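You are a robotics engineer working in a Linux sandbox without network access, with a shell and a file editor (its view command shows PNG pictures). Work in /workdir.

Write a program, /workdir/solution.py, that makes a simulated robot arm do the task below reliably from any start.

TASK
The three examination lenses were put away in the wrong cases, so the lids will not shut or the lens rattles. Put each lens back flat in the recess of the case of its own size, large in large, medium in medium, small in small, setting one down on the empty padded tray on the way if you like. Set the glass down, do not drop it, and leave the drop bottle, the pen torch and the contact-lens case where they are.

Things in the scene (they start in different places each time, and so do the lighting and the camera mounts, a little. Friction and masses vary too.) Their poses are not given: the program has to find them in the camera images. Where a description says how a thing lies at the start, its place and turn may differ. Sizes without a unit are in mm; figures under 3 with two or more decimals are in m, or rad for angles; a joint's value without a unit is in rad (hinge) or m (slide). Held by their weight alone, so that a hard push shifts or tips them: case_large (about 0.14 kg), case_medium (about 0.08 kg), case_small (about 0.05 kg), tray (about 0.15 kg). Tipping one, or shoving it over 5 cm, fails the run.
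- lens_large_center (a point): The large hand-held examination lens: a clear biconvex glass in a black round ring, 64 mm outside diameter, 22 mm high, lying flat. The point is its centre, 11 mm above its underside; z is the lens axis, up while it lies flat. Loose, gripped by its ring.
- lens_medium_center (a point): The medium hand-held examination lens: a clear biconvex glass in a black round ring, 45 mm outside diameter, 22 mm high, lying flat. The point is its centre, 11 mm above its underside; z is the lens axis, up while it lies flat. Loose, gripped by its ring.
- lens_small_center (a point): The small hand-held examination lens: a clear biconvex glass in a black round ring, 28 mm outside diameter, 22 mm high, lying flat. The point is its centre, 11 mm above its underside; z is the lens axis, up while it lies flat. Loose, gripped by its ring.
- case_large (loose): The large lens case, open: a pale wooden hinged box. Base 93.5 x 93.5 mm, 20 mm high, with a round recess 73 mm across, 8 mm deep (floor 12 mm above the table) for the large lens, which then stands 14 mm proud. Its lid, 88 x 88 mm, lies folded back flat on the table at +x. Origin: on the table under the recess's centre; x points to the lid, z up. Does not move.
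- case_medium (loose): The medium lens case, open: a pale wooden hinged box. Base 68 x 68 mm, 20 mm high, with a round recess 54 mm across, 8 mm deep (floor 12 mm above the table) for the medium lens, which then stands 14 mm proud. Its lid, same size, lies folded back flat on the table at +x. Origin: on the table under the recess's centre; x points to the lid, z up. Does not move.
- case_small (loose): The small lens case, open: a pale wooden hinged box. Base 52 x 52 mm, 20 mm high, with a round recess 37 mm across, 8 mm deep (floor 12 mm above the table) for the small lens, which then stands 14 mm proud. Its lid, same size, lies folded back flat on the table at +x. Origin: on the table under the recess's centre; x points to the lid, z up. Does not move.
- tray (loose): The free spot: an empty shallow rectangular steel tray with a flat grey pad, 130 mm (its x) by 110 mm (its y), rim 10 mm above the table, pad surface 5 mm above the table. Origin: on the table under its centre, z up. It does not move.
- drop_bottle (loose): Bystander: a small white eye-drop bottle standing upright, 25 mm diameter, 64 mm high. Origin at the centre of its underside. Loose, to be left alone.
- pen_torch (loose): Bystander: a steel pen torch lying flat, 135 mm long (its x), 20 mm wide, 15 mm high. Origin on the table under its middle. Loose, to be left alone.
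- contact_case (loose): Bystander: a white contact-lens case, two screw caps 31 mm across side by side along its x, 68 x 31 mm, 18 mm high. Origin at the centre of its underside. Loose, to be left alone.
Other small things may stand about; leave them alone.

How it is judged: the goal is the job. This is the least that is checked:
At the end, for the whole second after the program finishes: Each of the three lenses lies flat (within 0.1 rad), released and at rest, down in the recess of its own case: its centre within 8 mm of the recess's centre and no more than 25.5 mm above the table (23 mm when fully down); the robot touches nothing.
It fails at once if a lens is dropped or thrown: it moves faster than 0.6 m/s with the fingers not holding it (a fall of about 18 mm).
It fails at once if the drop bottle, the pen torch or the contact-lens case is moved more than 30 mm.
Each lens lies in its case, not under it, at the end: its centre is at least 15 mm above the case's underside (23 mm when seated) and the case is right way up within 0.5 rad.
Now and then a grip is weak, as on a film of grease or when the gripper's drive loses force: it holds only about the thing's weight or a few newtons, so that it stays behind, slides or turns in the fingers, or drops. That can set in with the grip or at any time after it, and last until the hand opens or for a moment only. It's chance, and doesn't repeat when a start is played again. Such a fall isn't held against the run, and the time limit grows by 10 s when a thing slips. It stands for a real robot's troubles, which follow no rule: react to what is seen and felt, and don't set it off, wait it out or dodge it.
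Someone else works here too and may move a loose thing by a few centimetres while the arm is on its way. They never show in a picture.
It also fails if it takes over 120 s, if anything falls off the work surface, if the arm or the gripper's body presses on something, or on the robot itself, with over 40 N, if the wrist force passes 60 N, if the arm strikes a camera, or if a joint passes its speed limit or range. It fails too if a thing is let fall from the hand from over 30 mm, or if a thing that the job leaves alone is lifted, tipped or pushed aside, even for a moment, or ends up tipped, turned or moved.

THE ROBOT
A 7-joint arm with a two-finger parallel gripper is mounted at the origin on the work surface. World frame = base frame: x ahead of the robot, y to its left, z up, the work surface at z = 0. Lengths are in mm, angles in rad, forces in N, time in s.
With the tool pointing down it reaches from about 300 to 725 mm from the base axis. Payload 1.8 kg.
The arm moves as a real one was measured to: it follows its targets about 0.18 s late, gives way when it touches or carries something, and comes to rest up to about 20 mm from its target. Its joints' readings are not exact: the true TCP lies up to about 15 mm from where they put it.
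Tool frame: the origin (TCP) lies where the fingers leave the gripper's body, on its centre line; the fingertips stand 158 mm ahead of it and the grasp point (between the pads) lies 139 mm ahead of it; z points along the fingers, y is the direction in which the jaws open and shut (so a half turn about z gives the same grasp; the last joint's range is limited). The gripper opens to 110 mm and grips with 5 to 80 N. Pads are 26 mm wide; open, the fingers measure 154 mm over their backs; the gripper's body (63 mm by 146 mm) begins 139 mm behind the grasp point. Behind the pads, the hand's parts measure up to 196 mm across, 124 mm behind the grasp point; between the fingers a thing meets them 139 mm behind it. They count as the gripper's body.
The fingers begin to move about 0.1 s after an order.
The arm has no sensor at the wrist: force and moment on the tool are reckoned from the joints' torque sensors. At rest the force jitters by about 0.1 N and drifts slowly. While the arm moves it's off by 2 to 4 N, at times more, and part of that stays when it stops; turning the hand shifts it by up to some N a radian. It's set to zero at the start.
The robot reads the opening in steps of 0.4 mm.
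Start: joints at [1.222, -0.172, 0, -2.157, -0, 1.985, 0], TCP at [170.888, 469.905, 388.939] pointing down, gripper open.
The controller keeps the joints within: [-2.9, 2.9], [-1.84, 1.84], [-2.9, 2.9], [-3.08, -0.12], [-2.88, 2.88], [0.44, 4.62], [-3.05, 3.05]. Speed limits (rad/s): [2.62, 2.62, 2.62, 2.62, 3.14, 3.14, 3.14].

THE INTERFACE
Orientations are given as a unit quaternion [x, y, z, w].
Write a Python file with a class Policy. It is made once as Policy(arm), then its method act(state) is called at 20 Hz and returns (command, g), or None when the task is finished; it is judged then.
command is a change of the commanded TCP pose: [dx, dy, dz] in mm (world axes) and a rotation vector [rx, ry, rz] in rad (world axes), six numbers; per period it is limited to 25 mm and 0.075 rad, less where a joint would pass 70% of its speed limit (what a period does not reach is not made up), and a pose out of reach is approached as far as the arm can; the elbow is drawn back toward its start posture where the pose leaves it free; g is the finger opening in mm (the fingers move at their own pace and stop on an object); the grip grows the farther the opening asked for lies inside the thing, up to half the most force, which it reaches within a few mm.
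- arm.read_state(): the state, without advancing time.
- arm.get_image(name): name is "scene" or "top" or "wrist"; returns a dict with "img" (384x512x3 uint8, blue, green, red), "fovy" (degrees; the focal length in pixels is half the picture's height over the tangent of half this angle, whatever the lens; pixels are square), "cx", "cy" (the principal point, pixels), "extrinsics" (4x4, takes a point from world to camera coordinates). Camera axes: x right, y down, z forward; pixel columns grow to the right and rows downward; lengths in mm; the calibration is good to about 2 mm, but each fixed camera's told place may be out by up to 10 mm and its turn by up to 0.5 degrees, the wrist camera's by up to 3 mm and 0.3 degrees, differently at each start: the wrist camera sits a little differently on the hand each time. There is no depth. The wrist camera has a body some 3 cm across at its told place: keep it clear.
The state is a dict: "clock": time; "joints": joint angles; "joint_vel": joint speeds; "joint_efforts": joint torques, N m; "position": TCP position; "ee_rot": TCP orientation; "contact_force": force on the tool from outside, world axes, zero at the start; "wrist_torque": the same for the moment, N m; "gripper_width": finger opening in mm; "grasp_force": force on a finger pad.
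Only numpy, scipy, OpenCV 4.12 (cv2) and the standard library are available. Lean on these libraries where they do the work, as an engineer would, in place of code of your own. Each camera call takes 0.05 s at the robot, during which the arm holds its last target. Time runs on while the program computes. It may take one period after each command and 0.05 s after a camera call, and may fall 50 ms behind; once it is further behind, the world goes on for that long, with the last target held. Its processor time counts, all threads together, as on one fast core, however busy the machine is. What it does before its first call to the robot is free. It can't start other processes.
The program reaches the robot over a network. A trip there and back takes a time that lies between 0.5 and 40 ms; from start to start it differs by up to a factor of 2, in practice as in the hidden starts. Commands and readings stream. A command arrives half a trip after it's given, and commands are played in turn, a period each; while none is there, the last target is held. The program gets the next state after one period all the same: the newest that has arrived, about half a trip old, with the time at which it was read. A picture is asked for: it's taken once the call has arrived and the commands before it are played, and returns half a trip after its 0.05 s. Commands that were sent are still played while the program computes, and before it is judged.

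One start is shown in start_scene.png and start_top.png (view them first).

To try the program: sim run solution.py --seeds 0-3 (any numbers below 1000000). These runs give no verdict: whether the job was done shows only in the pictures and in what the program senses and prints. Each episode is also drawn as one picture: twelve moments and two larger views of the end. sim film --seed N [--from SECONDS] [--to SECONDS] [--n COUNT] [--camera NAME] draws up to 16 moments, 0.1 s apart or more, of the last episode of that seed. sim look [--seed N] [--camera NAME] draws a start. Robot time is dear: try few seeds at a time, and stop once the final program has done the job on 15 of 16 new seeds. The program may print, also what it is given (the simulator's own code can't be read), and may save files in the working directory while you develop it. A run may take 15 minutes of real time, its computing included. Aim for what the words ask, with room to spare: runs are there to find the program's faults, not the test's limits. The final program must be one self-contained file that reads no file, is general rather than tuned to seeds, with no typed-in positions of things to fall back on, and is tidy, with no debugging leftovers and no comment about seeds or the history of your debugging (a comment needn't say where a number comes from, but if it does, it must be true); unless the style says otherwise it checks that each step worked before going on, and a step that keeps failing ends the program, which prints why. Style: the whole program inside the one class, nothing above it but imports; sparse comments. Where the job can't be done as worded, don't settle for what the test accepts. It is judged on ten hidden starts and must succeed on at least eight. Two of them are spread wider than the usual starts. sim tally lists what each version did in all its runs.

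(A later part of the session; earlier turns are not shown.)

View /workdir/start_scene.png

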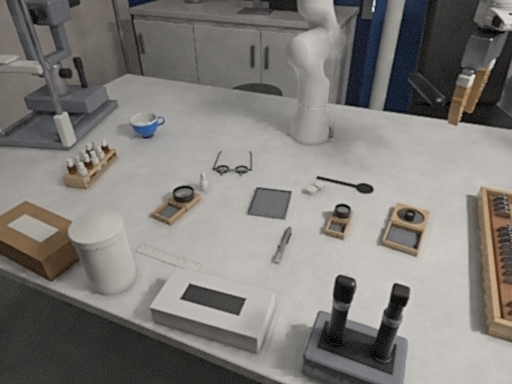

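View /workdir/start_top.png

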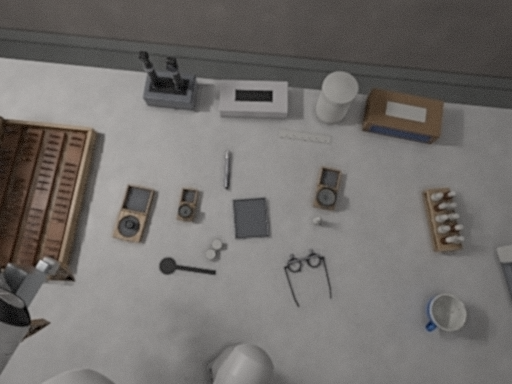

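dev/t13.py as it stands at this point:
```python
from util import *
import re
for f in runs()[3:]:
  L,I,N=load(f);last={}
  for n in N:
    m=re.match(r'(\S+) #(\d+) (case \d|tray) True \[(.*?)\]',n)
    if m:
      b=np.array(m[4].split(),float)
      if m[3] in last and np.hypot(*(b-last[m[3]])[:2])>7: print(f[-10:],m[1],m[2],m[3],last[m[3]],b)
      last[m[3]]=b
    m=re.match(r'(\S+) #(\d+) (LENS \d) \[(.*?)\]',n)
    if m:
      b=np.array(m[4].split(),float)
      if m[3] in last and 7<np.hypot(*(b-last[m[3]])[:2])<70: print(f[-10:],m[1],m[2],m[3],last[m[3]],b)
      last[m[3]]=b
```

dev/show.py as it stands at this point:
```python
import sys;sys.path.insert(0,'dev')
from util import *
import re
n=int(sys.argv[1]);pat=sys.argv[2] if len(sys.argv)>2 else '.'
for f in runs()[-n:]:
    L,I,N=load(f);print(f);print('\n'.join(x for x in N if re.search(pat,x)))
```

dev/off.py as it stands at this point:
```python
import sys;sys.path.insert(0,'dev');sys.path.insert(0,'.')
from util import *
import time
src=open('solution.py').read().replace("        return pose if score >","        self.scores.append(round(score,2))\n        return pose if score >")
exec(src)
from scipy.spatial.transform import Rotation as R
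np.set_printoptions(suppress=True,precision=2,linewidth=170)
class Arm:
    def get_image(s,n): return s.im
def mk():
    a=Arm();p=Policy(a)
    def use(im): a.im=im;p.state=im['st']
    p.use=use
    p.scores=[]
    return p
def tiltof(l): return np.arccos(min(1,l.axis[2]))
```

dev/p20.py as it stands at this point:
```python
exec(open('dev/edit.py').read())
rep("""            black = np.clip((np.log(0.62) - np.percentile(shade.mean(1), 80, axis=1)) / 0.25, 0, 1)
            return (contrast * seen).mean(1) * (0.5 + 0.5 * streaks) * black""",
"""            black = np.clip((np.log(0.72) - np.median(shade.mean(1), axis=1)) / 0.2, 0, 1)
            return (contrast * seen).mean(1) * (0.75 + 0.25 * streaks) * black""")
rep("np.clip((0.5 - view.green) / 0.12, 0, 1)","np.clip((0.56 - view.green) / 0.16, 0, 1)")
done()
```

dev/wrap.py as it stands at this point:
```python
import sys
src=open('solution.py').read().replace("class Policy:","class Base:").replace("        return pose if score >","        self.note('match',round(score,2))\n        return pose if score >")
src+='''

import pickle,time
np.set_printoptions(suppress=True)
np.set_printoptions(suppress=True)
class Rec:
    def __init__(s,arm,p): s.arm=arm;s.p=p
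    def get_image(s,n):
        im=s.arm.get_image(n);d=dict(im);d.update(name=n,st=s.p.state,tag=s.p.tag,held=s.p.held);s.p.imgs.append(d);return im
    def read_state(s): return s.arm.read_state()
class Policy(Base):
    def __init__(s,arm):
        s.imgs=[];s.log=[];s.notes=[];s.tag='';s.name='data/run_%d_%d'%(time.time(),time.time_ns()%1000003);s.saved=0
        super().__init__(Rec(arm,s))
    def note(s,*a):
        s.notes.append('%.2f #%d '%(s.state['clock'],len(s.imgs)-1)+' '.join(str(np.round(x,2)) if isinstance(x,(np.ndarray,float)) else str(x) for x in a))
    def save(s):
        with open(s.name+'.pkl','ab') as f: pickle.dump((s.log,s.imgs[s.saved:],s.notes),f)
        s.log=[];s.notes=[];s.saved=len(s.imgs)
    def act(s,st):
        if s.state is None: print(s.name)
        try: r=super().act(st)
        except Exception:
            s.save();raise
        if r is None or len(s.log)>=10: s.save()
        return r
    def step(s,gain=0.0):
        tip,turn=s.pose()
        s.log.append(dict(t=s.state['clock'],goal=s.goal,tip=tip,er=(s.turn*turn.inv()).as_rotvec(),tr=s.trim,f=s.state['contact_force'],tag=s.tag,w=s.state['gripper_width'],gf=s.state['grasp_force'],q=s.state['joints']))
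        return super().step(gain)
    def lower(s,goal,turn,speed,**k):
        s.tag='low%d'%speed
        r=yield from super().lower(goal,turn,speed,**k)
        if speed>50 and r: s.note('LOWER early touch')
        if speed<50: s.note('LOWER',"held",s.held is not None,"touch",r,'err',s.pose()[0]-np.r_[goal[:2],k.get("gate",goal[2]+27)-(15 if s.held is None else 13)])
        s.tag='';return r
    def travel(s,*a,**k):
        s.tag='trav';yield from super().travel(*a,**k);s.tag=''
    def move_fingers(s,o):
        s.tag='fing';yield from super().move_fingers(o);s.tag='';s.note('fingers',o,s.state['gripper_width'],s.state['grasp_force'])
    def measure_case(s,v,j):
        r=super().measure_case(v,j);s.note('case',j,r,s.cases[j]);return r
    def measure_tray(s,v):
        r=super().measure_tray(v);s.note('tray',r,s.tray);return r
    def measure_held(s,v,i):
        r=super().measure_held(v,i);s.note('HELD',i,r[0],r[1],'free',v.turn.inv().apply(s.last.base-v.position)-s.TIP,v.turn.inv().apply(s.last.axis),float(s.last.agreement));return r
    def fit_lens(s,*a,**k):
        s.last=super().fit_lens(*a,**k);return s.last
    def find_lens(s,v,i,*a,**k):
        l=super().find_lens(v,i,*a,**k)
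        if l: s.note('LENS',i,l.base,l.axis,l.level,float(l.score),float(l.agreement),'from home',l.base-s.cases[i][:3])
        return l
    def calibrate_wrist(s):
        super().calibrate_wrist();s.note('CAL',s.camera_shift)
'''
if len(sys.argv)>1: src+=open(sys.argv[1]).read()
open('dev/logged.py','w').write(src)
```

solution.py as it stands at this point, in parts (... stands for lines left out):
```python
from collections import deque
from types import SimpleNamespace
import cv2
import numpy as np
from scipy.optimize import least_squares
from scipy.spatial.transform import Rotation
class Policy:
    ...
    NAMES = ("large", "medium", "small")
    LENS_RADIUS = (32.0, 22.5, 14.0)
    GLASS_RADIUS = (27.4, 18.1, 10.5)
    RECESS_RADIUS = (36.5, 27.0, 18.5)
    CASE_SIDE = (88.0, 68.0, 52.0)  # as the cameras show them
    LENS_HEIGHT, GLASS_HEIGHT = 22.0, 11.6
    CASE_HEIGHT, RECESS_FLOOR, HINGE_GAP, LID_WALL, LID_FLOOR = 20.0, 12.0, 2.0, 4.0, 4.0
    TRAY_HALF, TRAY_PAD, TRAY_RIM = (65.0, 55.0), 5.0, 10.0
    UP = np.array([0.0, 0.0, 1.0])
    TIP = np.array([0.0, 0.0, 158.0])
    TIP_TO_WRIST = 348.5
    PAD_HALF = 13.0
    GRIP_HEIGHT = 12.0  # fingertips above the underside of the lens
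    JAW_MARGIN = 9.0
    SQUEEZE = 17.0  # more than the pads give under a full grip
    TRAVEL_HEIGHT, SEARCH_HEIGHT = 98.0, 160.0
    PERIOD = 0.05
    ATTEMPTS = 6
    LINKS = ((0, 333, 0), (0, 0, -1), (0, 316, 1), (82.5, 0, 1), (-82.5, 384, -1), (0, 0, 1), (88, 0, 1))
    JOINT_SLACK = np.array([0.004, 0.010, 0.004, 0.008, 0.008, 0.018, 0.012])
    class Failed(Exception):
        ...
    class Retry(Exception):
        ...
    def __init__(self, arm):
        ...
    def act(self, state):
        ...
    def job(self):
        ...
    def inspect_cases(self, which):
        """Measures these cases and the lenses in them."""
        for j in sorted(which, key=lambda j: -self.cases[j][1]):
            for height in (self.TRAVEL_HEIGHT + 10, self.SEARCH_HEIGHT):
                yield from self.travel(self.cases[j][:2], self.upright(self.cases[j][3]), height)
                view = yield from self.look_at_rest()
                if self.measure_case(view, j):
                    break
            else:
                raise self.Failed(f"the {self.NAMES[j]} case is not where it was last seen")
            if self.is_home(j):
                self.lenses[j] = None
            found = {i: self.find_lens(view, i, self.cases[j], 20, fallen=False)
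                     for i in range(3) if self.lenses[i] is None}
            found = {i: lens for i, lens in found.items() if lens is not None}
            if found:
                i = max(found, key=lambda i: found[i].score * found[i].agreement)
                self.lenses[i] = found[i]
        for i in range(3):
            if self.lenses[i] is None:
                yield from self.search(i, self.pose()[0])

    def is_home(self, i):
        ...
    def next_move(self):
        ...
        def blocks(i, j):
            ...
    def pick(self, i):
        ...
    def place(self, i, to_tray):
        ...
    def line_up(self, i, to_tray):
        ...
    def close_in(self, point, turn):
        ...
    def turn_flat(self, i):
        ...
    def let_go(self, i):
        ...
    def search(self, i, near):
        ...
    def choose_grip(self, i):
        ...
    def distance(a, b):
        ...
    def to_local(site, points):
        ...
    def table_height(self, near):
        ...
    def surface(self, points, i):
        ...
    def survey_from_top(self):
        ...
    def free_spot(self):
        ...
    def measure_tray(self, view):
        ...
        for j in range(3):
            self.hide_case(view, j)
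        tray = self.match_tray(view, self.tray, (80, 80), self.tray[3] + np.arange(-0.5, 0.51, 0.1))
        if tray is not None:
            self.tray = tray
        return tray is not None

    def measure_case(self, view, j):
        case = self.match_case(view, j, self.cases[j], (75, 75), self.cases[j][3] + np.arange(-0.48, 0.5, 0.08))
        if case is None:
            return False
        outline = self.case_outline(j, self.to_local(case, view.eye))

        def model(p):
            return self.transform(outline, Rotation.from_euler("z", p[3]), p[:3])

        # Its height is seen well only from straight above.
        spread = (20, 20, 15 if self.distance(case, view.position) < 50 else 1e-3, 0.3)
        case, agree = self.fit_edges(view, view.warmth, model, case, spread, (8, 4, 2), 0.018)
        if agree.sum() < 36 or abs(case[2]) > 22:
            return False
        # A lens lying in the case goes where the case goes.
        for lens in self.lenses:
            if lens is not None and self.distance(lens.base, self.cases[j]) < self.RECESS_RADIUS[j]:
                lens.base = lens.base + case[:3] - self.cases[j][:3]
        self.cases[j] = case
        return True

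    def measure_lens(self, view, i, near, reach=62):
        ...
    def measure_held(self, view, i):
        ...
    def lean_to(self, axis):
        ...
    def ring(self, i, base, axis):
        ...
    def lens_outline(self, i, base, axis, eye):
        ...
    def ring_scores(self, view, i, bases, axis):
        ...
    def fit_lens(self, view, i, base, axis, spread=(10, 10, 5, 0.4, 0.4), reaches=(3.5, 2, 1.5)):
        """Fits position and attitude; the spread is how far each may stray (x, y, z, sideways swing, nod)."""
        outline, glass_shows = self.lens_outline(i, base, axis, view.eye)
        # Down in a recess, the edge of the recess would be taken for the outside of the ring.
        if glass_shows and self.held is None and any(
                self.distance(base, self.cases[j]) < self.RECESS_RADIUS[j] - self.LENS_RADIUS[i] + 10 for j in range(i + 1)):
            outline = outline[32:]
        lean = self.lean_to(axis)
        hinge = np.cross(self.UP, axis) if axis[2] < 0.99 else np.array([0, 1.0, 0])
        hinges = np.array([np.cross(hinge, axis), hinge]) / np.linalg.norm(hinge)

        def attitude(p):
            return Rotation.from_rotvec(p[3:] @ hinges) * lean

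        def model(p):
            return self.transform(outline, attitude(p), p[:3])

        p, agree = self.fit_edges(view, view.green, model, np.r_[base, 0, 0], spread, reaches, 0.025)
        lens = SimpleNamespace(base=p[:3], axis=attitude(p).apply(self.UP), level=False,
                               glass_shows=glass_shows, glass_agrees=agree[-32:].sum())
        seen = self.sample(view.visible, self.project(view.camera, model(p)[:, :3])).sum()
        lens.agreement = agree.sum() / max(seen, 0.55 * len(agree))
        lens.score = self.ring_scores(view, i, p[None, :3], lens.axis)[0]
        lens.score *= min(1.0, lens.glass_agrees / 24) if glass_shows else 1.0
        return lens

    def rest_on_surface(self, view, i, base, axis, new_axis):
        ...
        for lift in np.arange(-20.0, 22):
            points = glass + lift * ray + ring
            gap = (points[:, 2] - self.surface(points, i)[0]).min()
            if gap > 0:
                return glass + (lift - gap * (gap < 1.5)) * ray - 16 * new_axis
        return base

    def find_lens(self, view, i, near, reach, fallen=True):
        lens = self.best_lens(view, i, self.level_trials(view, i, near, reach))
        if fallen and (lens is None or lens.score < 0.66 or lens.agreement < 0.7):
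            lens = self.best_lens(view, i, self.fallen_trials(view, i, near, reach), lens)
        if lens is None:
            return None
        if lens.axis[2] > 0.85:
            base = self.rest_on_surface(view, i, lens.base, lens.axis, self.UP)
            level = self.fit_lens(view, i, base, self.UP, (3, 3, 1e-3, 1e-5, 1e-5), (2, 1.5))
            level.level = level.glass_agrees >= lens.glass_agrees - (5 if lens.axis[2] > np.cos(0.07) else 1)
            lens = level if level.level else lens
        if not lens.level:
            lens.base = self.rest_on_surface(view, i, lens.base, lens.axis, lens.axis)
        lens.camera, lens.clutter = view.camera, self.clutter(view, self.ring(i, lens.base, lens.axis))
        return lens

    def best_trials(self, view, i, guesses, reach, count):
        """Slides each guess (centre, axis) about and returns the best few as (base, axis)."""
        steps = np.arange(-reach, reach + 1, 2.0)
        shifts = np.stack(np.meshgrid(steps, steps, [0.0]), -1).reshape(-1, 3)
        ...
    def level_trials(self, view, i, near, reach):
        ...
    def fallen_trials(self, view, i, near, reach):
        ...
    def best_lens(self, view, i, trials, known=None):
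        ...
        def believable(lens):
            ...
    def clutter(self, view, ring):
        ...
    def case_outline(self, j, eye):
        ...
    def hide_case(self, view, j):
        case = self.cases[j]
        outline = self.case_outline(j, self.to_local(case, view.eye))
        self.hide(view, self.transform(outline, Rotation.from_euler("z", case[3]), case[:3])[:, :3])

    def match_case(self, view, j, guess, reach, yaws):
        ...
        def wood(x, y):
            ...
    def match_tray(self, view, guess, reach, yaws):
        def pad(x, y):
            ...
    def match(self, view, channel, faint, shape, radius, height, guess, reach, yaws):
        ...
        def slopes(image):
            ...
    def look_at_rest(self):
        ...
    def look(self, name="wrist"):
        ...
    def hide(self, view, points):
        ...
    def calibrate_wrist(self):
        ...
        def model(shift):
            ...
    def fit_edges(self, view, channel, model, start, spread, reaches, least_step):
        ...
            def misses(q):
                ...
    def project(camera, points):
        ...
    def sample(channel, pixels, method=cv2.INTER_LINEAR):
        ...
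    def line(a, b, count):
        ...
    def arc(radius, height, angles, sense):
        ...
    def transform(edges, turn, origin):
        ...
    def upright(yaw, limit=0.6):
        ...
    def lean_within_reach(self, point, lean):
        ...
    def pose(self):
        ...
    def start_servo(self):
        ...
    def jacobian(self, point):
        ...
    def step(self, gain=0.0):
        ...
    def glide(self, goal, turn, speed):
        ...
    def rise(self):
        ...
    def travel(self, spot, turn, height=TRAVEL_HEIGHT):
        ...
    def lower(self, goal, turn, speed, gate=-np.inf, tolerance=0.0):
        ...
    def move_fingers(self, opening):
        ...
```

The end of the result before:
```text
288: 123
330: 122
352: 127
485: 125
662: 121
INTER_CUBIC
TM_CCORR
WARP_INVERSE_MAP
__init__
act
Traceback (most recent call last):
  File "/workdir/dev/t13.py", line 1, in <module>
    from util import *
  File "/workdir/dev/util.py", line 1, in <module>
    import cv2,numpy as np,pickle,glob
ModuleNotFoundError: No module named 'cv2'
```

```bash
cd /workdir && python3 dev/t13.py; sed -n '288p;330p;352p;485p;662p' solution.py
```

```text
107821.pkl 22.62 10 tray [482.4  397.5    3.82  -0.  ] [ 4.799e+02  4.050e+02  3.820e+00 -1.000e-01]
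332860.pkl 82.25 28 LENS 1 [574.54  -5.12  39.78] [568.15  -1.84  16.42]
472014.pkl 93.91 32 LENS 2 [521.35 295.46  17.05] [527.28 291.22  37.86]
899509.pkl 53.84 19 LENS 2 [ 617.13 -325.45   40.25] [ 608.78 -323.04   18.57]
_80965.pkl 69.72 23 LENS 0 [ 558.49 -398.43    5.52] [ 559.35 -412.44    5.22]
964492.pkl 44.78 11 LENS 2 [635.99 -10.81  17.43] [646.43 -12.13   3.43]
776729.pkl 72.91 26 LENS 2 [660.9  276.79  20.48] [654.06 269.03  22.05]
776729.pkl 75.48 27 LENS 2 [654.06 269.03  22.05] [660.73 276.61  20.48]
                grips.append(SimpleNamespace(point=centre + lean.apply(rise * self.UP), turn=turn, width=width, cost=cost))
                height[self.distance(points.T, lens.base) < self.LENS_RADIUS[k]] = lens.base[2] + self.LENS_HEIGHT - table
        spots = np.array([[r * np.cos(a), r * np.sin(a), 0] for r in range(520, 690, 15) for a in np.arange(-0.8, 0.8, 0.025)])
                self.distance(base, self.cases[j]) < self.RECESS_RADIUS[j] - self.LENS_RADIUS[i] + 10 for j in range(i + 1)):
        field *= cv2.erode(flat[..., 1], None)[..., None] / np.hypot(np.linalg.norm(field, axis=2, keepdims=True), faint)
```

```bash
cd /workdir && cat > dev/p23.py <<'E'
exec(open('dev/edit.py').read())
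rep('''                grips.append(SimpleNamespace(point=centre + lean.apply(rise * self.UP), turn=turn, width=width, cost=cost))
''','''                point = centre + lean.apply(rise * self.UP)
                grips.append(SimpleNamespace(point=point, turn=turn, width=width, cost=cost))
''')
rep('''                height[self.distance(points.T, lens.base) < self.LENS_RADIUS[k]] = lens.base[2] + self.LENS_HEIGHT - table
''','''                covered = self.distance(points.T, lens.base) < self.LENS_RADIUS[k]
                height[covered] = lens.base[2] + self.LENS_HEIGHT - table
''')
rep('''        spots = np.array([[r * np.cos(a), r * np.sin(a), 0] for r in range(520, 690, 15) for a in np.arange(-0.8, 0.8, 0.025)])
''','''        spots = np.array([[r * np.cos(a), r * np.sin(a), 0]
                          for r in range(520, 690, 15) for a in np.arange(-0.8, 0.8, 0.025)])
''')
rep('''        if glass_shows and self.held is None and any(
                self.distance(base, self.cases[j]) < self.RECESS_RADIUS[j] - self.LENS_RADIUS[i] + 10 for j in range(i + 1)):
''','''        in_recess = any(self.distance(base, self.cases[j]) < self.RECESS_RADIUS[j] - self.LENS_RADIUS[i] + 10
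                        for j in range(i + 1))
        if glass_shows and in_recess and self.held is None:
''')
rep('''        field *= cv2.erode(flat[..., 1], None)[..., None] / np.hypot(np.linalg.norm(field, axis=2, keepdims=True), faint)
''','''        field *= (cv2.erode(flat[..., 1], None) / np.hypot(np.linalg.norm(field, axis=2), faint))[..., None]
''')
done()
E
python3 dev/p23.py; awk 'length>120{print FNR": "length}' solution.py; sim run solution.py --seeds 100-103
```

```text
seed 100: ran (114.15 s, 1.88 s of it while the program computed)
  peaks (forces smoothed over 0.04 s; joint_speed as a share of its limit): {'wrist_N': 6.15, 'joint_speed': 0.31}
  printed:
    54.0 s, small lens: it did not go down into the recess
    86.7 s, small lens: it did not go down into the recess
    99.9 s, small lens: it did not go down into the recess
    All three lenses are in their cases after 112.7 s.
seed 101: ran (68.67 s, 1.32 s of it while the program computed)
  peaks (forces smoothed over 0.04 s; joint_speed as a share of its limit): {'wrist_N': 4.3, 'joint_speed': 0.35}
  printed:
    All three lenses are in their cases after 67.2 s.
seed 102: ran (72.8 s, 1.22 s of it while the program computed)
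  peaks (forces smoothed over 0.04 s; joint_speed as a share of its limit): {'wrist_N': 5.05, 'joint_speed': 0.26}
  printed:
    All three lenses are in their cases after 71.4 s.
seed 103: ran (73.46 s, 1.16 s of it while the program computed)
  peaks (forces smoothed over 0.04 s; joint_speed as a share of its limit): {'wrist_N': 4.82, 'joint_speed': 0.23}
  printed:
    All three lenses are in their cases after 72.0 s.
seed 100 drawn, picture: /workdir/pics/film_25_100.png
seed 101 drawn, picture: /workdir/pics/film_25_101.png
seed 102 drawn, picture: /workdir/pics/film_25_102.png
seed 103 drawn, picture: /workdir/pics/film_25_103.png
4 run
```

```bash
cd /workdir && python3 dev/wrap.py && sim run dev/logged.py --seeds 100 && python3 dev/show.py 1 'LOWER|HELD|LENS|fingers|case 2|CAL'
```

View /workdir/pics/film_25_100.png

```text
seed 100: stopped at 130.01 s: out of time (130.01 s, 1.89 s of it while the program computed)
  peaks (forces smoothed over 0.04 s; joint_speed as a share of its limit): {'wrist_N': 4.24, 'joint_speed': 0.31}
  printed:
    data/run_1799218615_159474
    45.4 s, small lens: grip of 1 N at 27 mm
    56.4 s, small lens: it did not go down into the recess
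    87.7 s, small lens: it did not go down into the recess
    108.1 s, small lens: it did not go down into the recess
    122.9 s, small lens: it did not go down into the recess
seed 100 drawn, picture: /workdir/pics/film_26_100.png
1 run
/workdir/data/run_1799218615_159474.pkl
0.00 #1 CAL [ 0.41 -0.11 -1.1 ]
3.53 #3 case 2 True [567.79 223.27   5.25  -0.11]
3.53 #3 LENS 1 [566.71 223.28  25.25] [-0.  0.  1.] True 0.88 0.78 from home [-39.69 210.48  25.25]
5.72 #4 LENS 0 [615.17  18.75  24.32] [-0.  0.  1.] True 0.95 0.8 from home [ 66.37 338.75  24.32]
8.21 #5 LENS 2 [ 545.82 -318.38   16.19] [ 0. -0.  1.] True 0.89 0.97 from home [ -21.97 -541.65   10.94]
10.44 #6 LENS 0 [615.33  18.46  24.  ] [-0. -0.  1.] True 0.96 0.83 from home [ 63.65 338.81  19.81]
11.53 #7 LENS 0 [614.91  19.21  23.17] [-0.  0.  1.] True 0.94 0.88 from home [ 63.23 339.56  18.98]
13.74 #7 LOWER held False touch False err [ 0.03 -0.6   1.31]
14.14 #7 fingers 47.0 60.48 39.99
16.74 #8 HELD 0 [ 0.51 -0.12 11.28] [-0.  0. -1.] free [ 0.21 -0.1  11.73] [ 0.01 -0.   -1.  ] 0.96
18.07 #9 HELD 0 [ 0.49 -0.08 11.22] [-0.  0. -1.] free [ 0.24 -0.   11.6 ] [ 0. -0. -1.] 0.87
21.35 #9 LOWER held True touch False err [ 1.04 -0.06 -8.65]
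21.85 #9 fingers 82.0 82.03 0.0
23.60 #10 LENS 0 [457.97 -71.95   9.32] [-0. -0.  1.] True 0.93 0.81 from home [-93.72 248.4    5.13]
26.05 #11 case 2 True [568.04 223.27   4.67  -0.12]
26.05 #11 LENS 1 [567.02 223.24  24.67] [-0. -0.  1.] True 0.9 0.86 from home [-48.36 204.18  21.51]
27.18 #12 case 2 True [567.42 223.97   4.    -0.11]
27.18 #12 LENS 1 [566.48 223.97  24.  ] [-0. -0.  1.] True 0.92 0.88 from home [-48.9  204.91  20.83]
29.32 #12 LOWER held False touch False err [0.3  0.12 1.79]
29.72 #12 fingers 28.0 38.56 40.0
32.37 #13 HELD 1 [-0.8  -0.05 12.09] [-0.  0. -1.] free [-1.13 -0.13 12.96] [-0.  0. -1.] 0.89
33.65 #14 HELD 1 [-0.87 -0.05 12.25] [-0.  0. -1.] free [-1.31 -0.09 13.27] [ 0. -0. -1.] 0.86
36.62 #14 LOWER held True touch True err [0.34 0.97 0.44]
37.12 #14 fingers 63.0 63.13 0.0
38.73 #15 LENS 1 [616.26  18.25  16.29] [-0. -0.  1.] True 0.8 1.0 from home [ 0.86  0.18 12.  ]
41.26 #16 LENS 2 [ 546.18 -318.14   16.71] [-0.  0.  1.] True 0.9 0.94 from home [ -21.24 -542.11   12.71]
42.54 #17 LENS 2 [ 546.18 -317.47   16.01] [ 0. -0.  1.] True 0.89 0.97 from home [ -21.24 -541.44   12.02]
44.77 #17 LOWER held False touch False err [ 0.19 -0.1   1.5 ]
45.42 #17 fingers 11.0 27.22 0.68
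45.92 #17 fingers 46.0 46.12 0.0
46.32 #17 fingers 11.0 20.79 39.99
50.52 #18 HELD 2 [0.86 0.07 9.97] [-0. -0. -1.] free [1.41 0.3  8.86] [-0.01 -0.01 -1.  ] 0.9
50.52 #18 case 2 True [568.12 223.13   4.81  -0.11]
51.70 #19 HELD 2 [ 0.8   0.11 10.05] [-0. -0. -1.] free [1.28 0.49 9.02] [-0.01 -0.02 -1.  ] 0.92
51.70 #19 case 2 True [566.99 224.35   3.57  -0.12]
54.33 #19 LOWER held True touch False err [-0.25 -0.16  0.93]
54.83 #19 fingers 46.0 46.12 0.0
56.42 #20 case 2 True [567.73 223.1    4.66  -0.11]
56.42 #20 LENS 2 [566.81 223.45  18.76] [ 0.12 -0.09  0.99] False 0.78 0.84 from home [-0.91  0.35 14.1 ]
58.88 #21 LENS 0 [458.   -72.08   9.32] [-0.  0.  1.] True 0.93 0.84 from home [-94.26 247.27   5.3 ]
60.63 #22 LENS 0 [458.   -70.6    9.32] [-0.  0.  1.] True 0.87 0.75 from home [-94.27 248.76   5.3 ]
62.67 #22 LOWER held False touch False err [0.25 0.06 1.65]
63.07 #22 fingers 47.0 57.46 40.0
66.32 #23 HELD 0 [-0.32 -0.12 13.29] [-0.  0. -1.] free [-1.18 -0.08 14.88] [ 0.01 -0.01 -1.  ] 0.86
67.50 #24 HELD 0 [-0.39 -0.03 13.43] [-0.  0. -1.] free [-1.36  0.06 15.15] [ 0.02 -0.01 -1.  ] 0.84
69.68 #24 LOWER held True touch True err [0.12 0.17 1.18]
70.18 #24 fingers 82.0 82.03 0.0
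71.73 #25 LENS 0 [ 552.05 -321.51   16.19] [0. 0. 1.] True 0.83 0.94 from home [-0.06 -1.1  12.  ]
75.14 #26 case 2 True [566.22 222.27   0.6   -0.11]
75.14 #26 LENS 2 [565.74 222.24  15.15] [ 0.14 -0.12  0.98] False 0.79 0.91 from home [-0.48 -0.03 14.55]
76.63 #27 case 2 True [563.48 223.74  -2.62  -0.11]
76.63 #27 LENS 2 [564.   222.79  10.91] [ 0.09 -0.06  0.99] False 0.81 0.91 from home [ 0.52 -0.95 13.52]
79.09 #27 LOWER held False touch False err [-2.29 -1.58  1.27]
79.49 #27 fingers 11.0 21.92 39.98
81.69 #28 HELD 2 [3.75 0.72 6.86] [-0.1  -0.05 -0.99] free [3.75 0.72 6.86] [-0.1  -0.05 -0.99] 0.88
81.69 #28 case 2 True [569.39 221.5    5.15  -0.08]
83.07 #29 HELD 2 [3.77 0.61 6.71] [-0.1  -0.04 -0.99] free [3.77 0.61 6.71] [-0.1  -0.04 -0.99] 0.88
83.07 #29 case 2 True [566.98 221.48   2.44  -0.08]
85.60 #29 LOWER held True touch False err [-0.24  0.19  4.85]
86.10 #29 fingers 46.0 46.12 0.08
87.70 #30 case 2 True [568.3  220.28   3.28  -0.08]
87.70 #30 LENS 2 [566.85 220.9   17.66] [ 0.14 -0.1   0.99] False 0.81 0.91 from home [-1.45  0.61 14.39]
88.88 #31 case 2 True [567.36 220.42   0.88  -0.08]
88.88 #31 LENS 2 [566.52 220.23  14.57] [ 0.09 -0.08  0.99] False 0.78 0.94 from home [-0.84 -0.19 13.69]
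90.12 #32 case 2 True [566.48 221.49   0.48  -0.07]
90.12 #32 LENS 2 [566.2  221.8   14.13] [ 0.06 -0.1   0.99] False 0.81 0.88 from home [-0.28  0.31 13.64]
93.71 #32 LOWER held False touch False err [-0.2  -0.21  1.23]
94.11 #32 fingers 11.0 21.17 39.83
96.41 #33 HELD 2 [0.55 1.75 9.81] [-0.05 -0.12 -0.99] free [0.55 1.75 9.81] [-0.05 -0.12 -0.99] 0.85
96.41 #33 case 2 True [571.24 222.03   4.81  -0.03]
97.68 #34 HELD 2 [0.46 1.87 9.97] [-0.05 -0.12 -0.99] free [0.46 1.87 9.97] [-0.05 -0.12 -0.99] 0.82
97.68 #34 case 2 True [569.05 223.73  -2.83  -0.04]
100.32 #34 LOWER held True touch True err [ 0.22 -0.17  5.55]
102.47 #35 HELD 2 [0.58 1.73 9.89] [-0.06 -0.12 -0.99] free [0.58 1.73 9.89] [-0.06 -0.12 -0.99] 0.8
102.47 #35 case 2 True [571.45 222.23   4.33  -0.03]
103.74 #36 HELD 2 [0.87 1.55 9.44] [-0.06 -0.1  -0.99] free [0.87 1.55 9.44] [-0.06 -0.1  -0.99] 0.77
103.74 #36 case 2 True [568.71 223.7   -2.53  -0.04]
106.03 #36 LOWER held True touch True err [0.27 0.22 5.8 ]
106.53 #36 fingers 46.0 46.12 0.67
108.08 #37 case 2 True [569.35 216.32   2.92  -0.01]
108.08 #37 LENS 2 [568.75 217.97  16.69] [ 0.11 -0.06  0.99] False 0.77 0.84 from home [-0.61  1.65 13.77]
109.11 #38 case 2 True [569.29 215.53   2.62  -0.01]
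109.11 #38 LENS 2 [568.64 218.09  17.06] [ 0.14 -0.11  0.98] False 0.77 0.91 from home [-0.65  2.56 14.44]
110.58 #39 case 2 True [566.62 216.97  -1.67  -0.01]
110.58 #39 LENS 2 [566.8  218.61  11.91] [ 0.07 -0.09  0.99] False 0.8 0.91 from home [ 0.18  1.64 13.59]
114.02 #39 LOWER held False touch False err [ 0.13 -0.54  1.4 ]
114.42 #39 fingers 11.0 21.55 39.86
116.82 #40 HELD 2 [1.93 1.14 8.15] [-0.07 -0.09 -0.99] free [1.93 1.14 8.15] [-0.07 -0.09 -0.99] 0.85
116.82 #40 case 2 True [573.67 218.04   4.7    0.01]
118.19 #41 HELD 2 [1.97 1.24 8.03] [-0.07 -0.09 -0.99] free [1.97 1.24 8.03] [-0.07 -0.09 -0.99] 0.8
118.19 #41 case 2 True [571.29 218.52   0.42   0.01]
120.78 #41 LOWER held True touch False err [-0.05  0.09  3.27]
121.28 #41 fingers 46.0 46.12 0.6
122.88 #42 case 2 True [571.93 209.26   3.38   0.04]
122.88 #42 LENS 2 [571.22 212.21  17.54] [ 0.13 -0.08  0.99] False 0.8 0.84 from home [-0.71  2.96 14.16]
123.86 #43 case 2 True [570.65 209.08   0.38   0.04]
123.86 #43 LENS 2 [570.97 211.65  14.1 ] [ 0.09 -0.08  0.99] False 0.76 0.88 from home [ 0.32  2.56 13.71]
125.09 #44 case 2 True [570.69 210.25   1.01   0.04]
125.09 #44 LENS 2 [570.68 212.38  13.01] [ 0. -0.  1.] True 0.64 0.78 from home [-0.01  2.13 12.  ]
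127.42 #44 LOWER held False touch False err [-2.44 -1.46  1.21]
127.83 #44 fingers 11.0 21.55 40.0
129.47 #45 HELD 2 [ 2.69 -0.1   9.72] [-0.  0. -1.] free [3.19 0.16 8.44] [-0.   -0.01 -1.  ] 0.82
129.47 #45 case 2 True [574.54 210.61   2.99   0.04]
```

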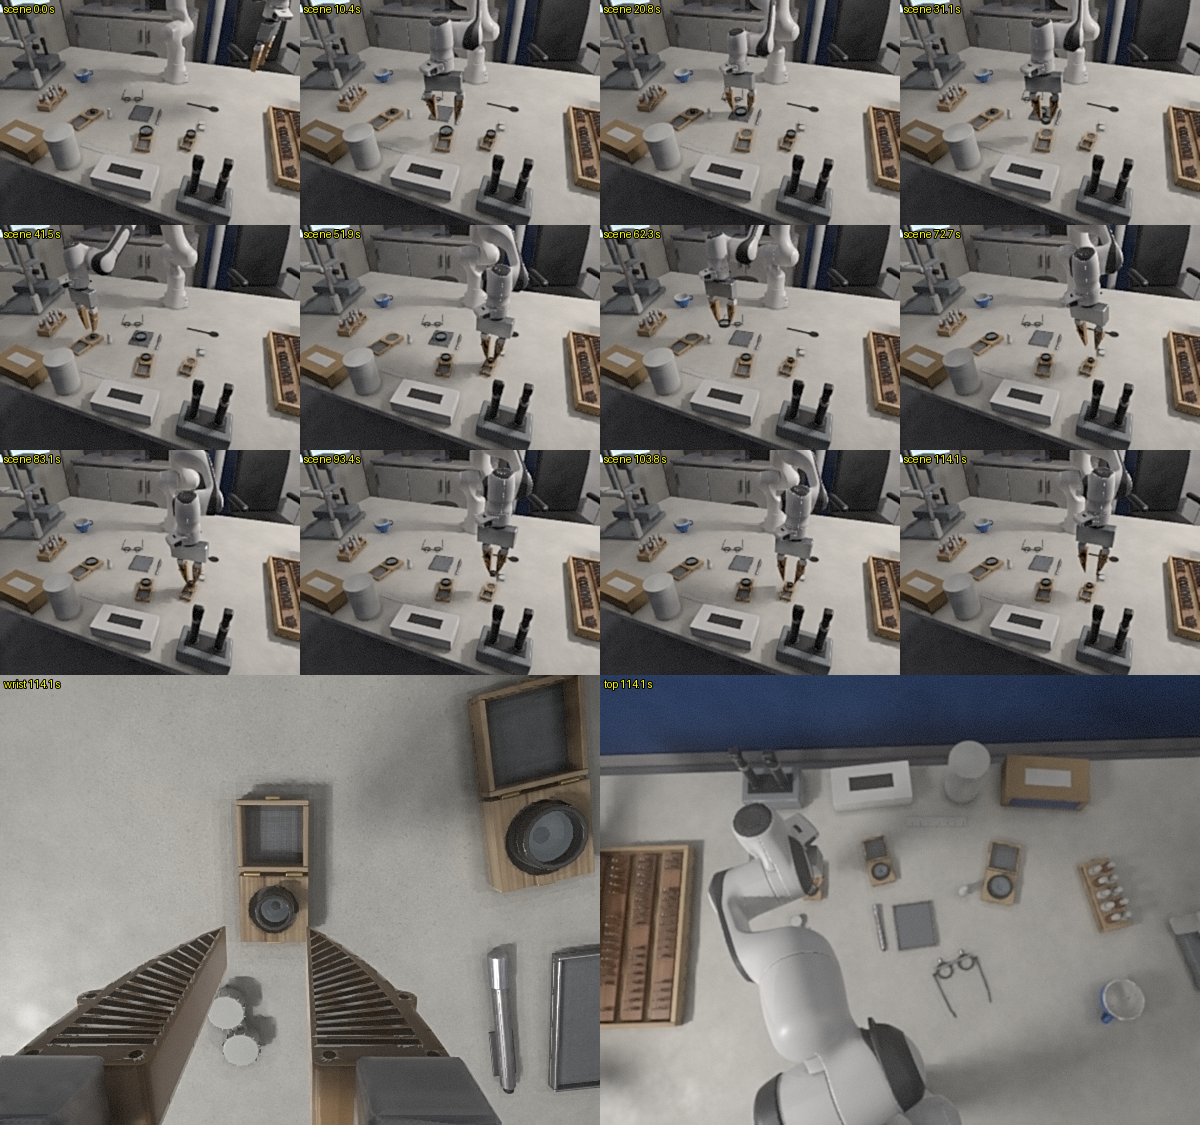

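```bash
cd /workdir && cat > dev/t14.py <<'E'
from off import *
L,I,N=load(runs()[-1]);p=mk();p.use(I[0]);p.calibrate_wrist();p.use(I[2]);p.survey_from_top();O=[]
for k,j in ((3,2),(4,1),(5,0)): p.use(I[k]);p.measure_case(p.look(),j)
for k in (20,30,42):
    p.use(I[k]);v=p.look();p.measure_case(v,2);l=p.find_lens(v,2,p.cases[2],20)
    base=p.rest_on_surface(v,2,l.base,l.axis,p.UP);lv=p.fit_lens(v,2,base,p.UP,(3,3,1e-3,1e-5,1e-5),(2,1.5))
    print(k,l.axis,l.glass_agrees,lv.glass_agrees,l.score,lv.score,lv.base-p.cases[2][:3])
    for q in (None,l,lv):
        B=cv2.resize(cv2.convertScaleAbs(I[k]['img'],alpha=2.5),None,fx=8,fy=8,interpolation=cv2.INTER_CUBIC)
        if q:
            U=p.project(v.camera,p.transform(p.lens_outline(2,q.base,q.axis,v.eye)[0],p.lean_to(q.axis),q.base)[:,:3])*8+3.5
            for u in U: cv2.circle(B,tuple(u.round().astype(int)),1,(0,0,255),-1)
        m=(p.project(v.camera,lv.base+11*p.UP)*8).astype(int);O.append(B[m[1]-200:m[1]+200,m[0]-200:m[0]+200])
mont(O,3)
O=[]
for k in (19,27,33,34,39,41):
    p.use(I[k]);v=p.look()
    if I[k]['held'] is not None: p.held=I[k]['held'];p.measure_held(v,2);p.held=None
    p.measure_case(v,2);c=p.cases[2];print(k,c,p.to_local(c,v.eye))
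    B=cv2.resize(cv2.convertScaleAbs(I[k]['img'],alpha=1.5),None,fx=3,fy=3,interpolation=cv2.INTER_CUBIC)
    U=p.project(v.camera,p.transform(p.case_outline(2,p.to_local(c,v.eye)),R.from_euler('z',c[3]),c[:3])[:,:3])
    for u,s in zip(U*3+1,p.sample(v.visible,U)[:,0]): cv2.circle(B,tuple(u.round().astype(int)),1,(0,0,255) if s>.9 else (255,0,0),-1)
    m=np.maximum((U.mean(0)*3).astype(int),270);O.append(B[m[1]-270:m[1]+270,m[0]-220:m[0]+220])
mont(O,3,'m2.png')
E
python3 dev/t14.py
```

View /workdir/m.png

View /workdir/m2.png

```text
20 [-0. -0.  1.] 25 25 0.6692665815353394 0.6686073541641235 [-0.09 -0.7  12.  ]
30 [ 0.14 -0.1   0.98] 29 25 0.8085438013076782 0.638678252696991 [-0.62 -0.37 12.  ]
42 [ 0.14 -0.08  0.99] 29 24 0.7936193346977234 0.623689591884613 [ 0.04  2.18 12.  ]
19 [566.88 224.47   3.26  -0.12] [ 87.21 -18.73 282.24]
27 [563.33 223.75  -2.67  -0.11] [121.12 -43.93 269.27]
33 [571.12 222.08   4.9   -0.03] [ 83.28 -22.99 312.98]
34 [568.95 223.74  -2.91  -0.04] [ 96.67 -47.82 278.9 ]
39 [566.55 216.97  -1.78  -0.01] [117.93 -42.96 271.4 ]
41 [571.18 218.61   0.17   0.01] [101.75 -38.63 274.62]
```

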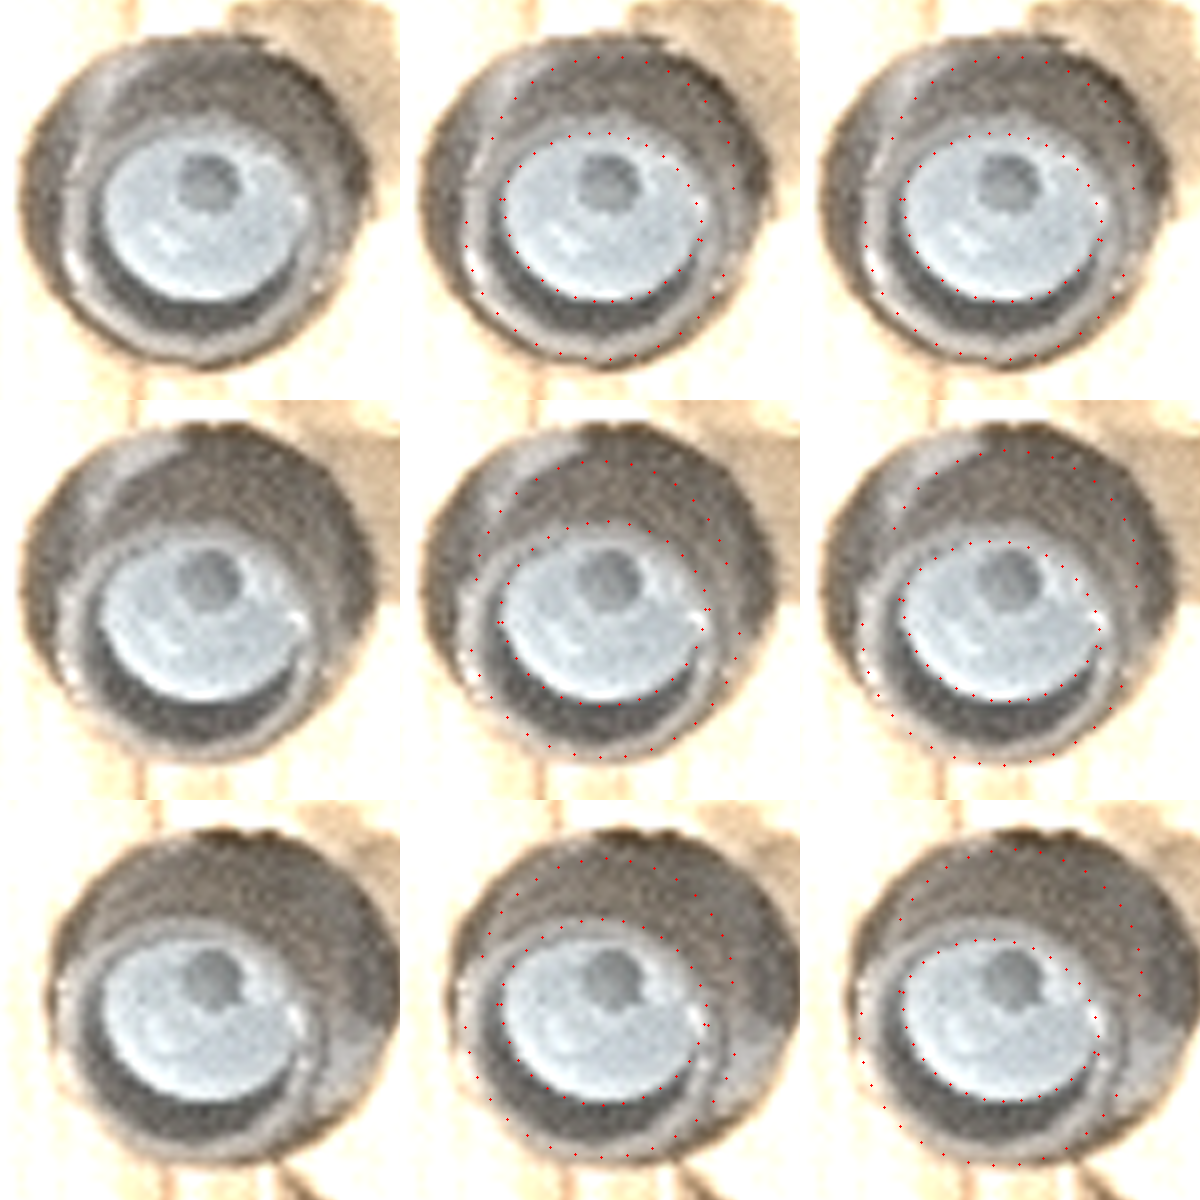

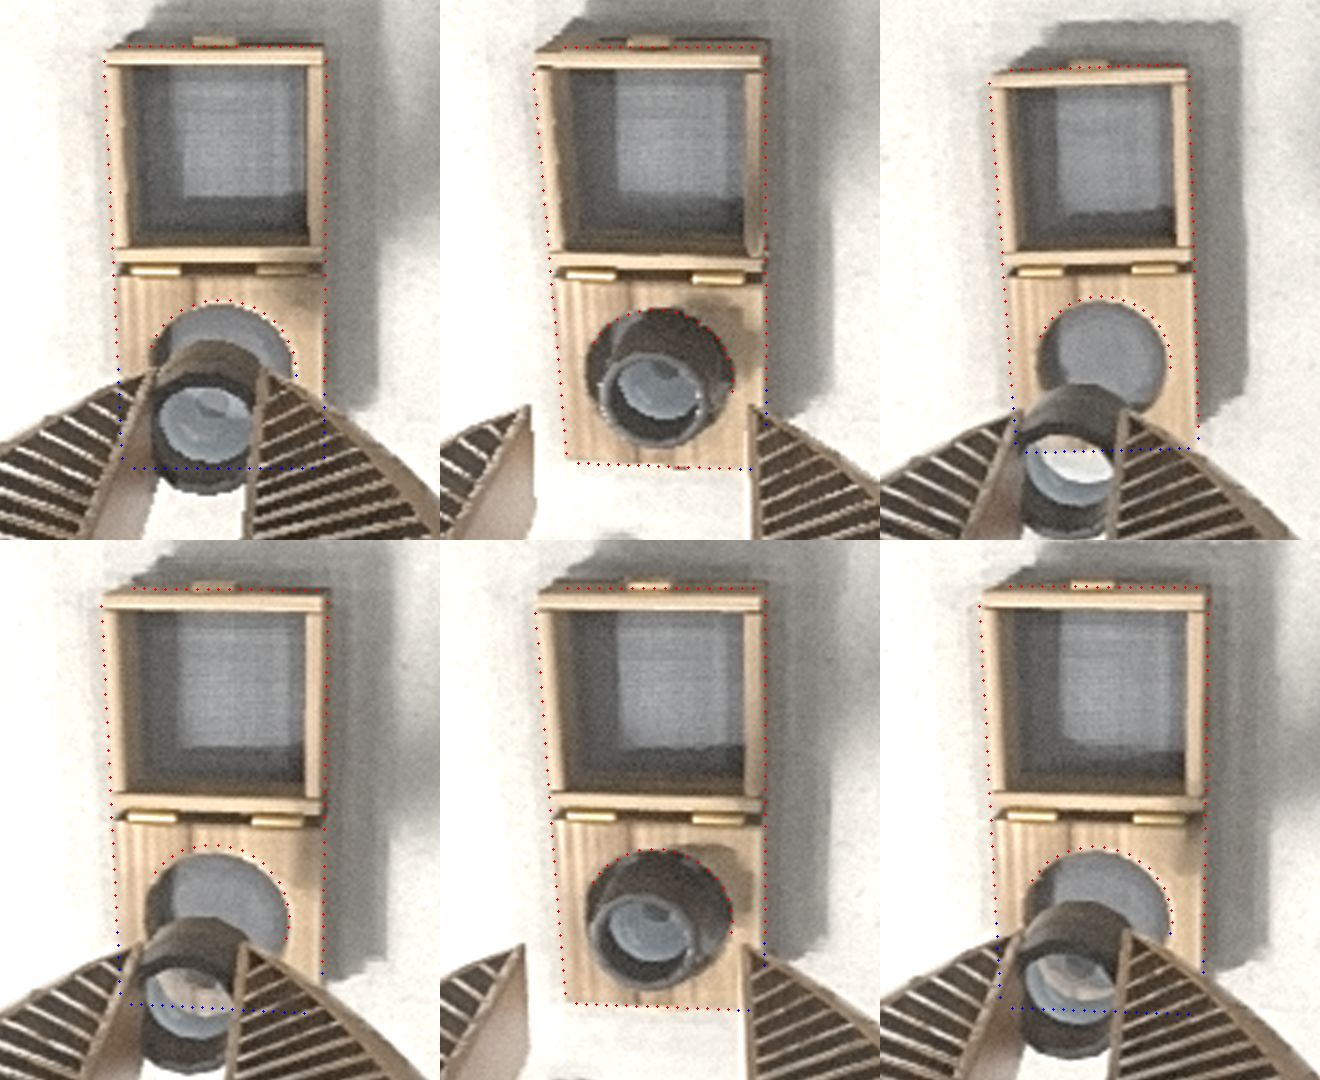

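```bash
cd /workdir && cat > dev/p24.py <<'E'
exec(open('dev/edit.py').read())
between("        if lens.axis[2] > 0.85:\n","        lens.camera, lens.clutter",'''        lens.base = self.rest_on_surface(view, i, lens.base, lens.axis, lens.axis)
        if lens.axis[2] > 0.75:
            base = self.rest_on_surface(view, i, lens.base, lens.axis, self.UP)
            level = self.fit_lens(view, i, base, self.UP, (3, 3, 1e-3, 1e-5, 1e-5), (2, 1.5))
            # Gloss on the ring can feign a slight tilt, and a steep one can look just like none.
            if not self.is_propped(i, lens) or lens.axis[2] < 0.95 and level.glass_agrees >= lens.glass_agrees - 1:
                lens, level.level = level, True
''')
rep('''    def find_lens(self,''','''    def is_propped(self, i, lens):
        """Whether anything could hold the lens at the tilt it seems to have."""
        radius, slope = self.LENS_RADIUS[i], np.hypot(*lens.axis[:2])
        downhill = np.arctan2(lens.axis[1], lens.axis[0])
        uphill = downhill + np.pi + np.linspace(-0.6, 0.6, 5)
        edge = np.vstack([self.arc(radius - 1, 0, np.array([downhill]), 1), self.arc(radius + 1.5, 0, uphill, 1)])
        relief = self.surface(lens.base + self.lean_to(lens.axis).apply(edge[:, :3]), i)[1]
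        step = relief[1:].max() - relief[0]
        return 2 * radius * slope > 0.7 * step if step > 0 else relief.min() == 0 and slope > 0.22

    def find_lens(self,''')
rep("if self.measure_case(view, j):\n                    break","if self.measure_case(view, j, height_known=False):\n                    break")
rep("def measure_case(self, view, j):","def measure_case(self, view, j, height_known=True):")
rep('''        outline = self.case_outline(j, self.to_local(case, view.eye))

        def model(p):''','''        eye, side = self.to_local(case, view.eye), self.CASE_SIDE[j]
        outline = self.case_outline(j, eye)

        def model(p):''')
rep('''        # Its height is seen well only from straight above.
        spread = (20, 20, 15 if self.distance(case, view.position) < 50 else 1e-3, 0.3)
''','''        # Its height is seen well only from straight above, where no side wall shows.
        above = self.distance(case, view.position) < 50 and abs(eye[1]) < side / 2 + 4 and eye[0] < 1.5 * side + 20
        spread = (20, 20, 1e-3 if height_known and not above else 15, 0.3)
''')
done()
E
python3 dev/p24.py
sed -i "s/def measure_case(s,v,j):/def measure_case(s,v,j,**k):/; s/r=super().measure_case(v,j);/r=super().measure_case(v,j,**k);/" dev/wrap.py
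cat > dev/t15.py <<'E'
from off import *
import re
from multiprocessing import Pool
def replay(f):
  out=[]
  L,I,N=load(f);p=mk();p.use(I[0]);p.calibrate_wrist();p.use(I[2]);p.survey_from_top()
  for k in range(3): p.use(I[3+k]);p.measure_case(p.look(),int(np.argsort([-c[1] for c in p.cases])[k]),False)
  p.tray[2]=min(p.cases,key=lambda c:p.distance(c,p.tray))[2];n_all=0;lo=[]
  for n in N:
    m=re.match(r'\S+ #(\d+) LENS (\d) \[(.*?)\] \[(.*?)\] (\w+)',n)
    if m:
      p.use(I[int(m[1])]);b=np.array(m[3].split(),float);i=int(m[2]);p.lenses=[None]*3;n_all+=1
      ok=p.measure_lens(p.look(),i,b);l=p.lenses[i]
      if not ok: out.append('%s #%s %d lost'%(f[-10:],m[1],i));continue
      lo.append(l.score)
      if not l.level or m[5]=='False': out.append('%s #%s i%d was %s now %s %s off %s s%.2f'%(f[-10:],m[1],i,m[5],l.level,l.axis,l.base-p.cases[i][:3],l.score))
  return out+['%s n=%d minscore %.2f casez %s'%(f[-10:],n_all,min(lo),np.array(p.cases)[:,2])]
if __name__=='__main__':
  print('\n'.join(sum(Pool(4).map(replay,runs()[3:]),[])))
E
OMP_NUM_THREADS=1 python3 dev/t15.py
```

```text
107821.pkl n=15 minscore 0.75 casez [3.01 3.4  1.64]
332860.pkl #26 i1 was False now True [-0.  0.  1.] off [ 0.64 -0.08 12.  ] s0.80
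332860.pkl #27 i1 was False now True [-0.  0.  1.] off [ 0.55 -0.31 12.  ] s0.76
332860.pkl n=25 minscore 0.75 casez [4.32 3.8  6.42]
472014.pkl #26 i2 was False now True [ 0. -0.  1.] off [ 1.23 -0.48 12.  ] s0.76
472014.pkl #27 i2 was False now True [ 0. -0.  1.] off [ 0.96 -0.43 12.  ] s0.76
472014.pkl #32 i2 was False now True [-0. -0.  1.] off [ 0.84 -0.54 12.  ] s0.80
472014.pkl #33 i2 was False now True [-0. -0.  1.] off [ 0.72 -0.48 12.  ] s0.77
472014.pkl #34 i2 was False now True [ 0. -0.  1.] off [ 0.8  -0.78 12.  ] s0.78
472014.pkl #35 i2 was False now True [ 0. -0.  1.] off [ 0.62 -1.2  12.  ] s0.80
472014.pkl n=22 minscore 0.76 casez [3.9  3.22 4.56]
899509.pkl #16 i2 was False now True [-0.  0.  1.] off [ 0.37 -0.01 12.  ] s0.74
899509.pkl #17 i2 was False now True [-0.  0.  1.] off [ 0.31 -0.74 12.  ] s0.72
899509.pkl #18 i2 was False now True [-0.  0.  1.] off [ 0.34 -0.7  12.  ] s0.72
899509.pkl #19 i2 was False now True [-0.  0.  1.] off [ 0.29 -0.69 12.  ] s0.69
899509.pkl n=41 minscore 0.69 casez [4.65 1.29 5.13]
208832.pkl n=15 minscore 0.81 casez [4.54 5.26 6.94]
664195.pkl n=15 minscore 0.79 casez [3.61 2.97 4.74]
716229.pkl n=16 minscore 0.79 casez [4.15 5.43 6.43]
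887920.pkl n=15 minscore 0.79 casez [5.62 5.17 5.53]
_80965.pkl #10 i0 was False now True [ 0. -0.  1.] off [  81.74 -171.06    4.99] s0.93
_80965.pkl #21 i0 was False now True [ 0. -0.  1.] off [  81.24 -171.78    5.2 ] s0.91
_80965.pkl #22 i0 was False now True [0. 0. 1.] off [  81.93 -170.59    5.2 ] s0.95
_80965.pkl #23 i0 was False now True [ 0. -0.  1.] off [  82.82 -184.66    5.2 ] s0.89
_80965.pkl #24 i0 was False now True [ 0. -0.  1.] off [  82.61 -184.75    5.2 ] s0.90
_80965.pkl #25 i0 was False now True [ 0. -0.  1.] off [  83.2  -183.59    5.2 ] s0.94
_80965.pkl n=18 minscore 0.81 casez [3.68 5.12 4.32]
964492.pkl #8 i2 was False now False [ 1.   -0.04 -0.  ] off [184.36 292.86  14.25] s0.77
964492.pkl #9 i2 was False now False [ 1.   -0.05 -0.  ] off [184.43 292.95  14.24] s0.94
964492.pkl #10 i2 was False now False [ 1.   -0.03 -0.  ] off [184.13 294.11  14.25] s0.85
964492.pkl n=20 minscore 0.76 casez [3.54 4.36 1.31]
412600.pkl n=15 minscore 0.78 casez [2.82 4.22 1.35]
637626.pkl n=15 minscore 0.77 casez [4.09 4.1  4.93]
769562.pkl n=11 minscore 0.77 casez [3.94 4.08 2.06]
780967.pkl #18 i0 was False now True [-0.  0.  1.] off [  20.88 -254.34    0.64] s0.95
780967.pkl #19 i0 was False now True [-0. -0.  1.] off [  20.19 -252.78    0.64] s0.95
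780967.pkl n=15 minscore 0.80 casez [4.59 4.96 3.24]
776729.pkl #20 i2 was False now False [-0.11 -0.24  0.96] off [ 1.    5.31 15.69] s0.83
776729.pkl #26 i2 was False now False [-0.08 -0.23  0.97] off [ 0.63  5.01 15.4 ] s0.70
776729.pkl #27 i2 was False now False [-0.09 -0.24  0.97] off [ 0.7   5.04 15.52] s0.75
776729.pkl #28 i2 was False now False [-0.09 -0.24  0.97] off [ 0.77  4.89 15.55] s0.70
776729.pkl #29 i2 was False now False [-0.08 -0.23  0.97] off [ 0.54  4.91 15.36] s0.71
776729.pkl n=20 minscore 0.70 casez [4.12 4.32 5.13]
159474.pkl #20 i2 was False now True [-0. -0.  1.] off [-0.09 -0.71 12.  ] s0.67
159474.pkl #26 i2 was False now True [-0. -0.  1.] off [ 0.46 -0.89 12.  ] s0.47
159474.pkl #27 i2 was False now True [-0. -0.  1.] off [ 0.62 -0.81 12.  ] s0.51
159474.pkl #30 i2 was False now True [ 0. -0.  1.] off [-0.32 -0.43 12.  ] s0.65
159474.pkl #31 i2 was False now True [-0. -0.  1.] off [-0.08 -1.12 12.  ] s0.44
159474.pkl #32 i2 was False now True [-0. -0.  1.] off [ 0.23 -0.29 12.  ] s0.62
159474.pkl #37 i2 was False now True [ 0. -0.  1.] off [ 0.1   1.12 12.  ] s0.60
159474.pkl #38 i2 was False now True [-0. -0.  1.] off [ 0.22  1.44 12.  ] s0.54
159474.pkl #39 i2 was False now True [-0. -0.  1.] off [ 0.02  1.64 12.  ] s0.52
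159474.pkl #42 i2 was False now True [-0. -0.  1.] off [ 0.17  2.22 12.  ] s0.63
159474.pkl #43 i2 was False now True [ 0. -0.  1.] off [ 1.24  1.89 12.  ] s0.54
159474.pkl n=26 minscore 0.44 casez [3.94 4.12 3.78]
```

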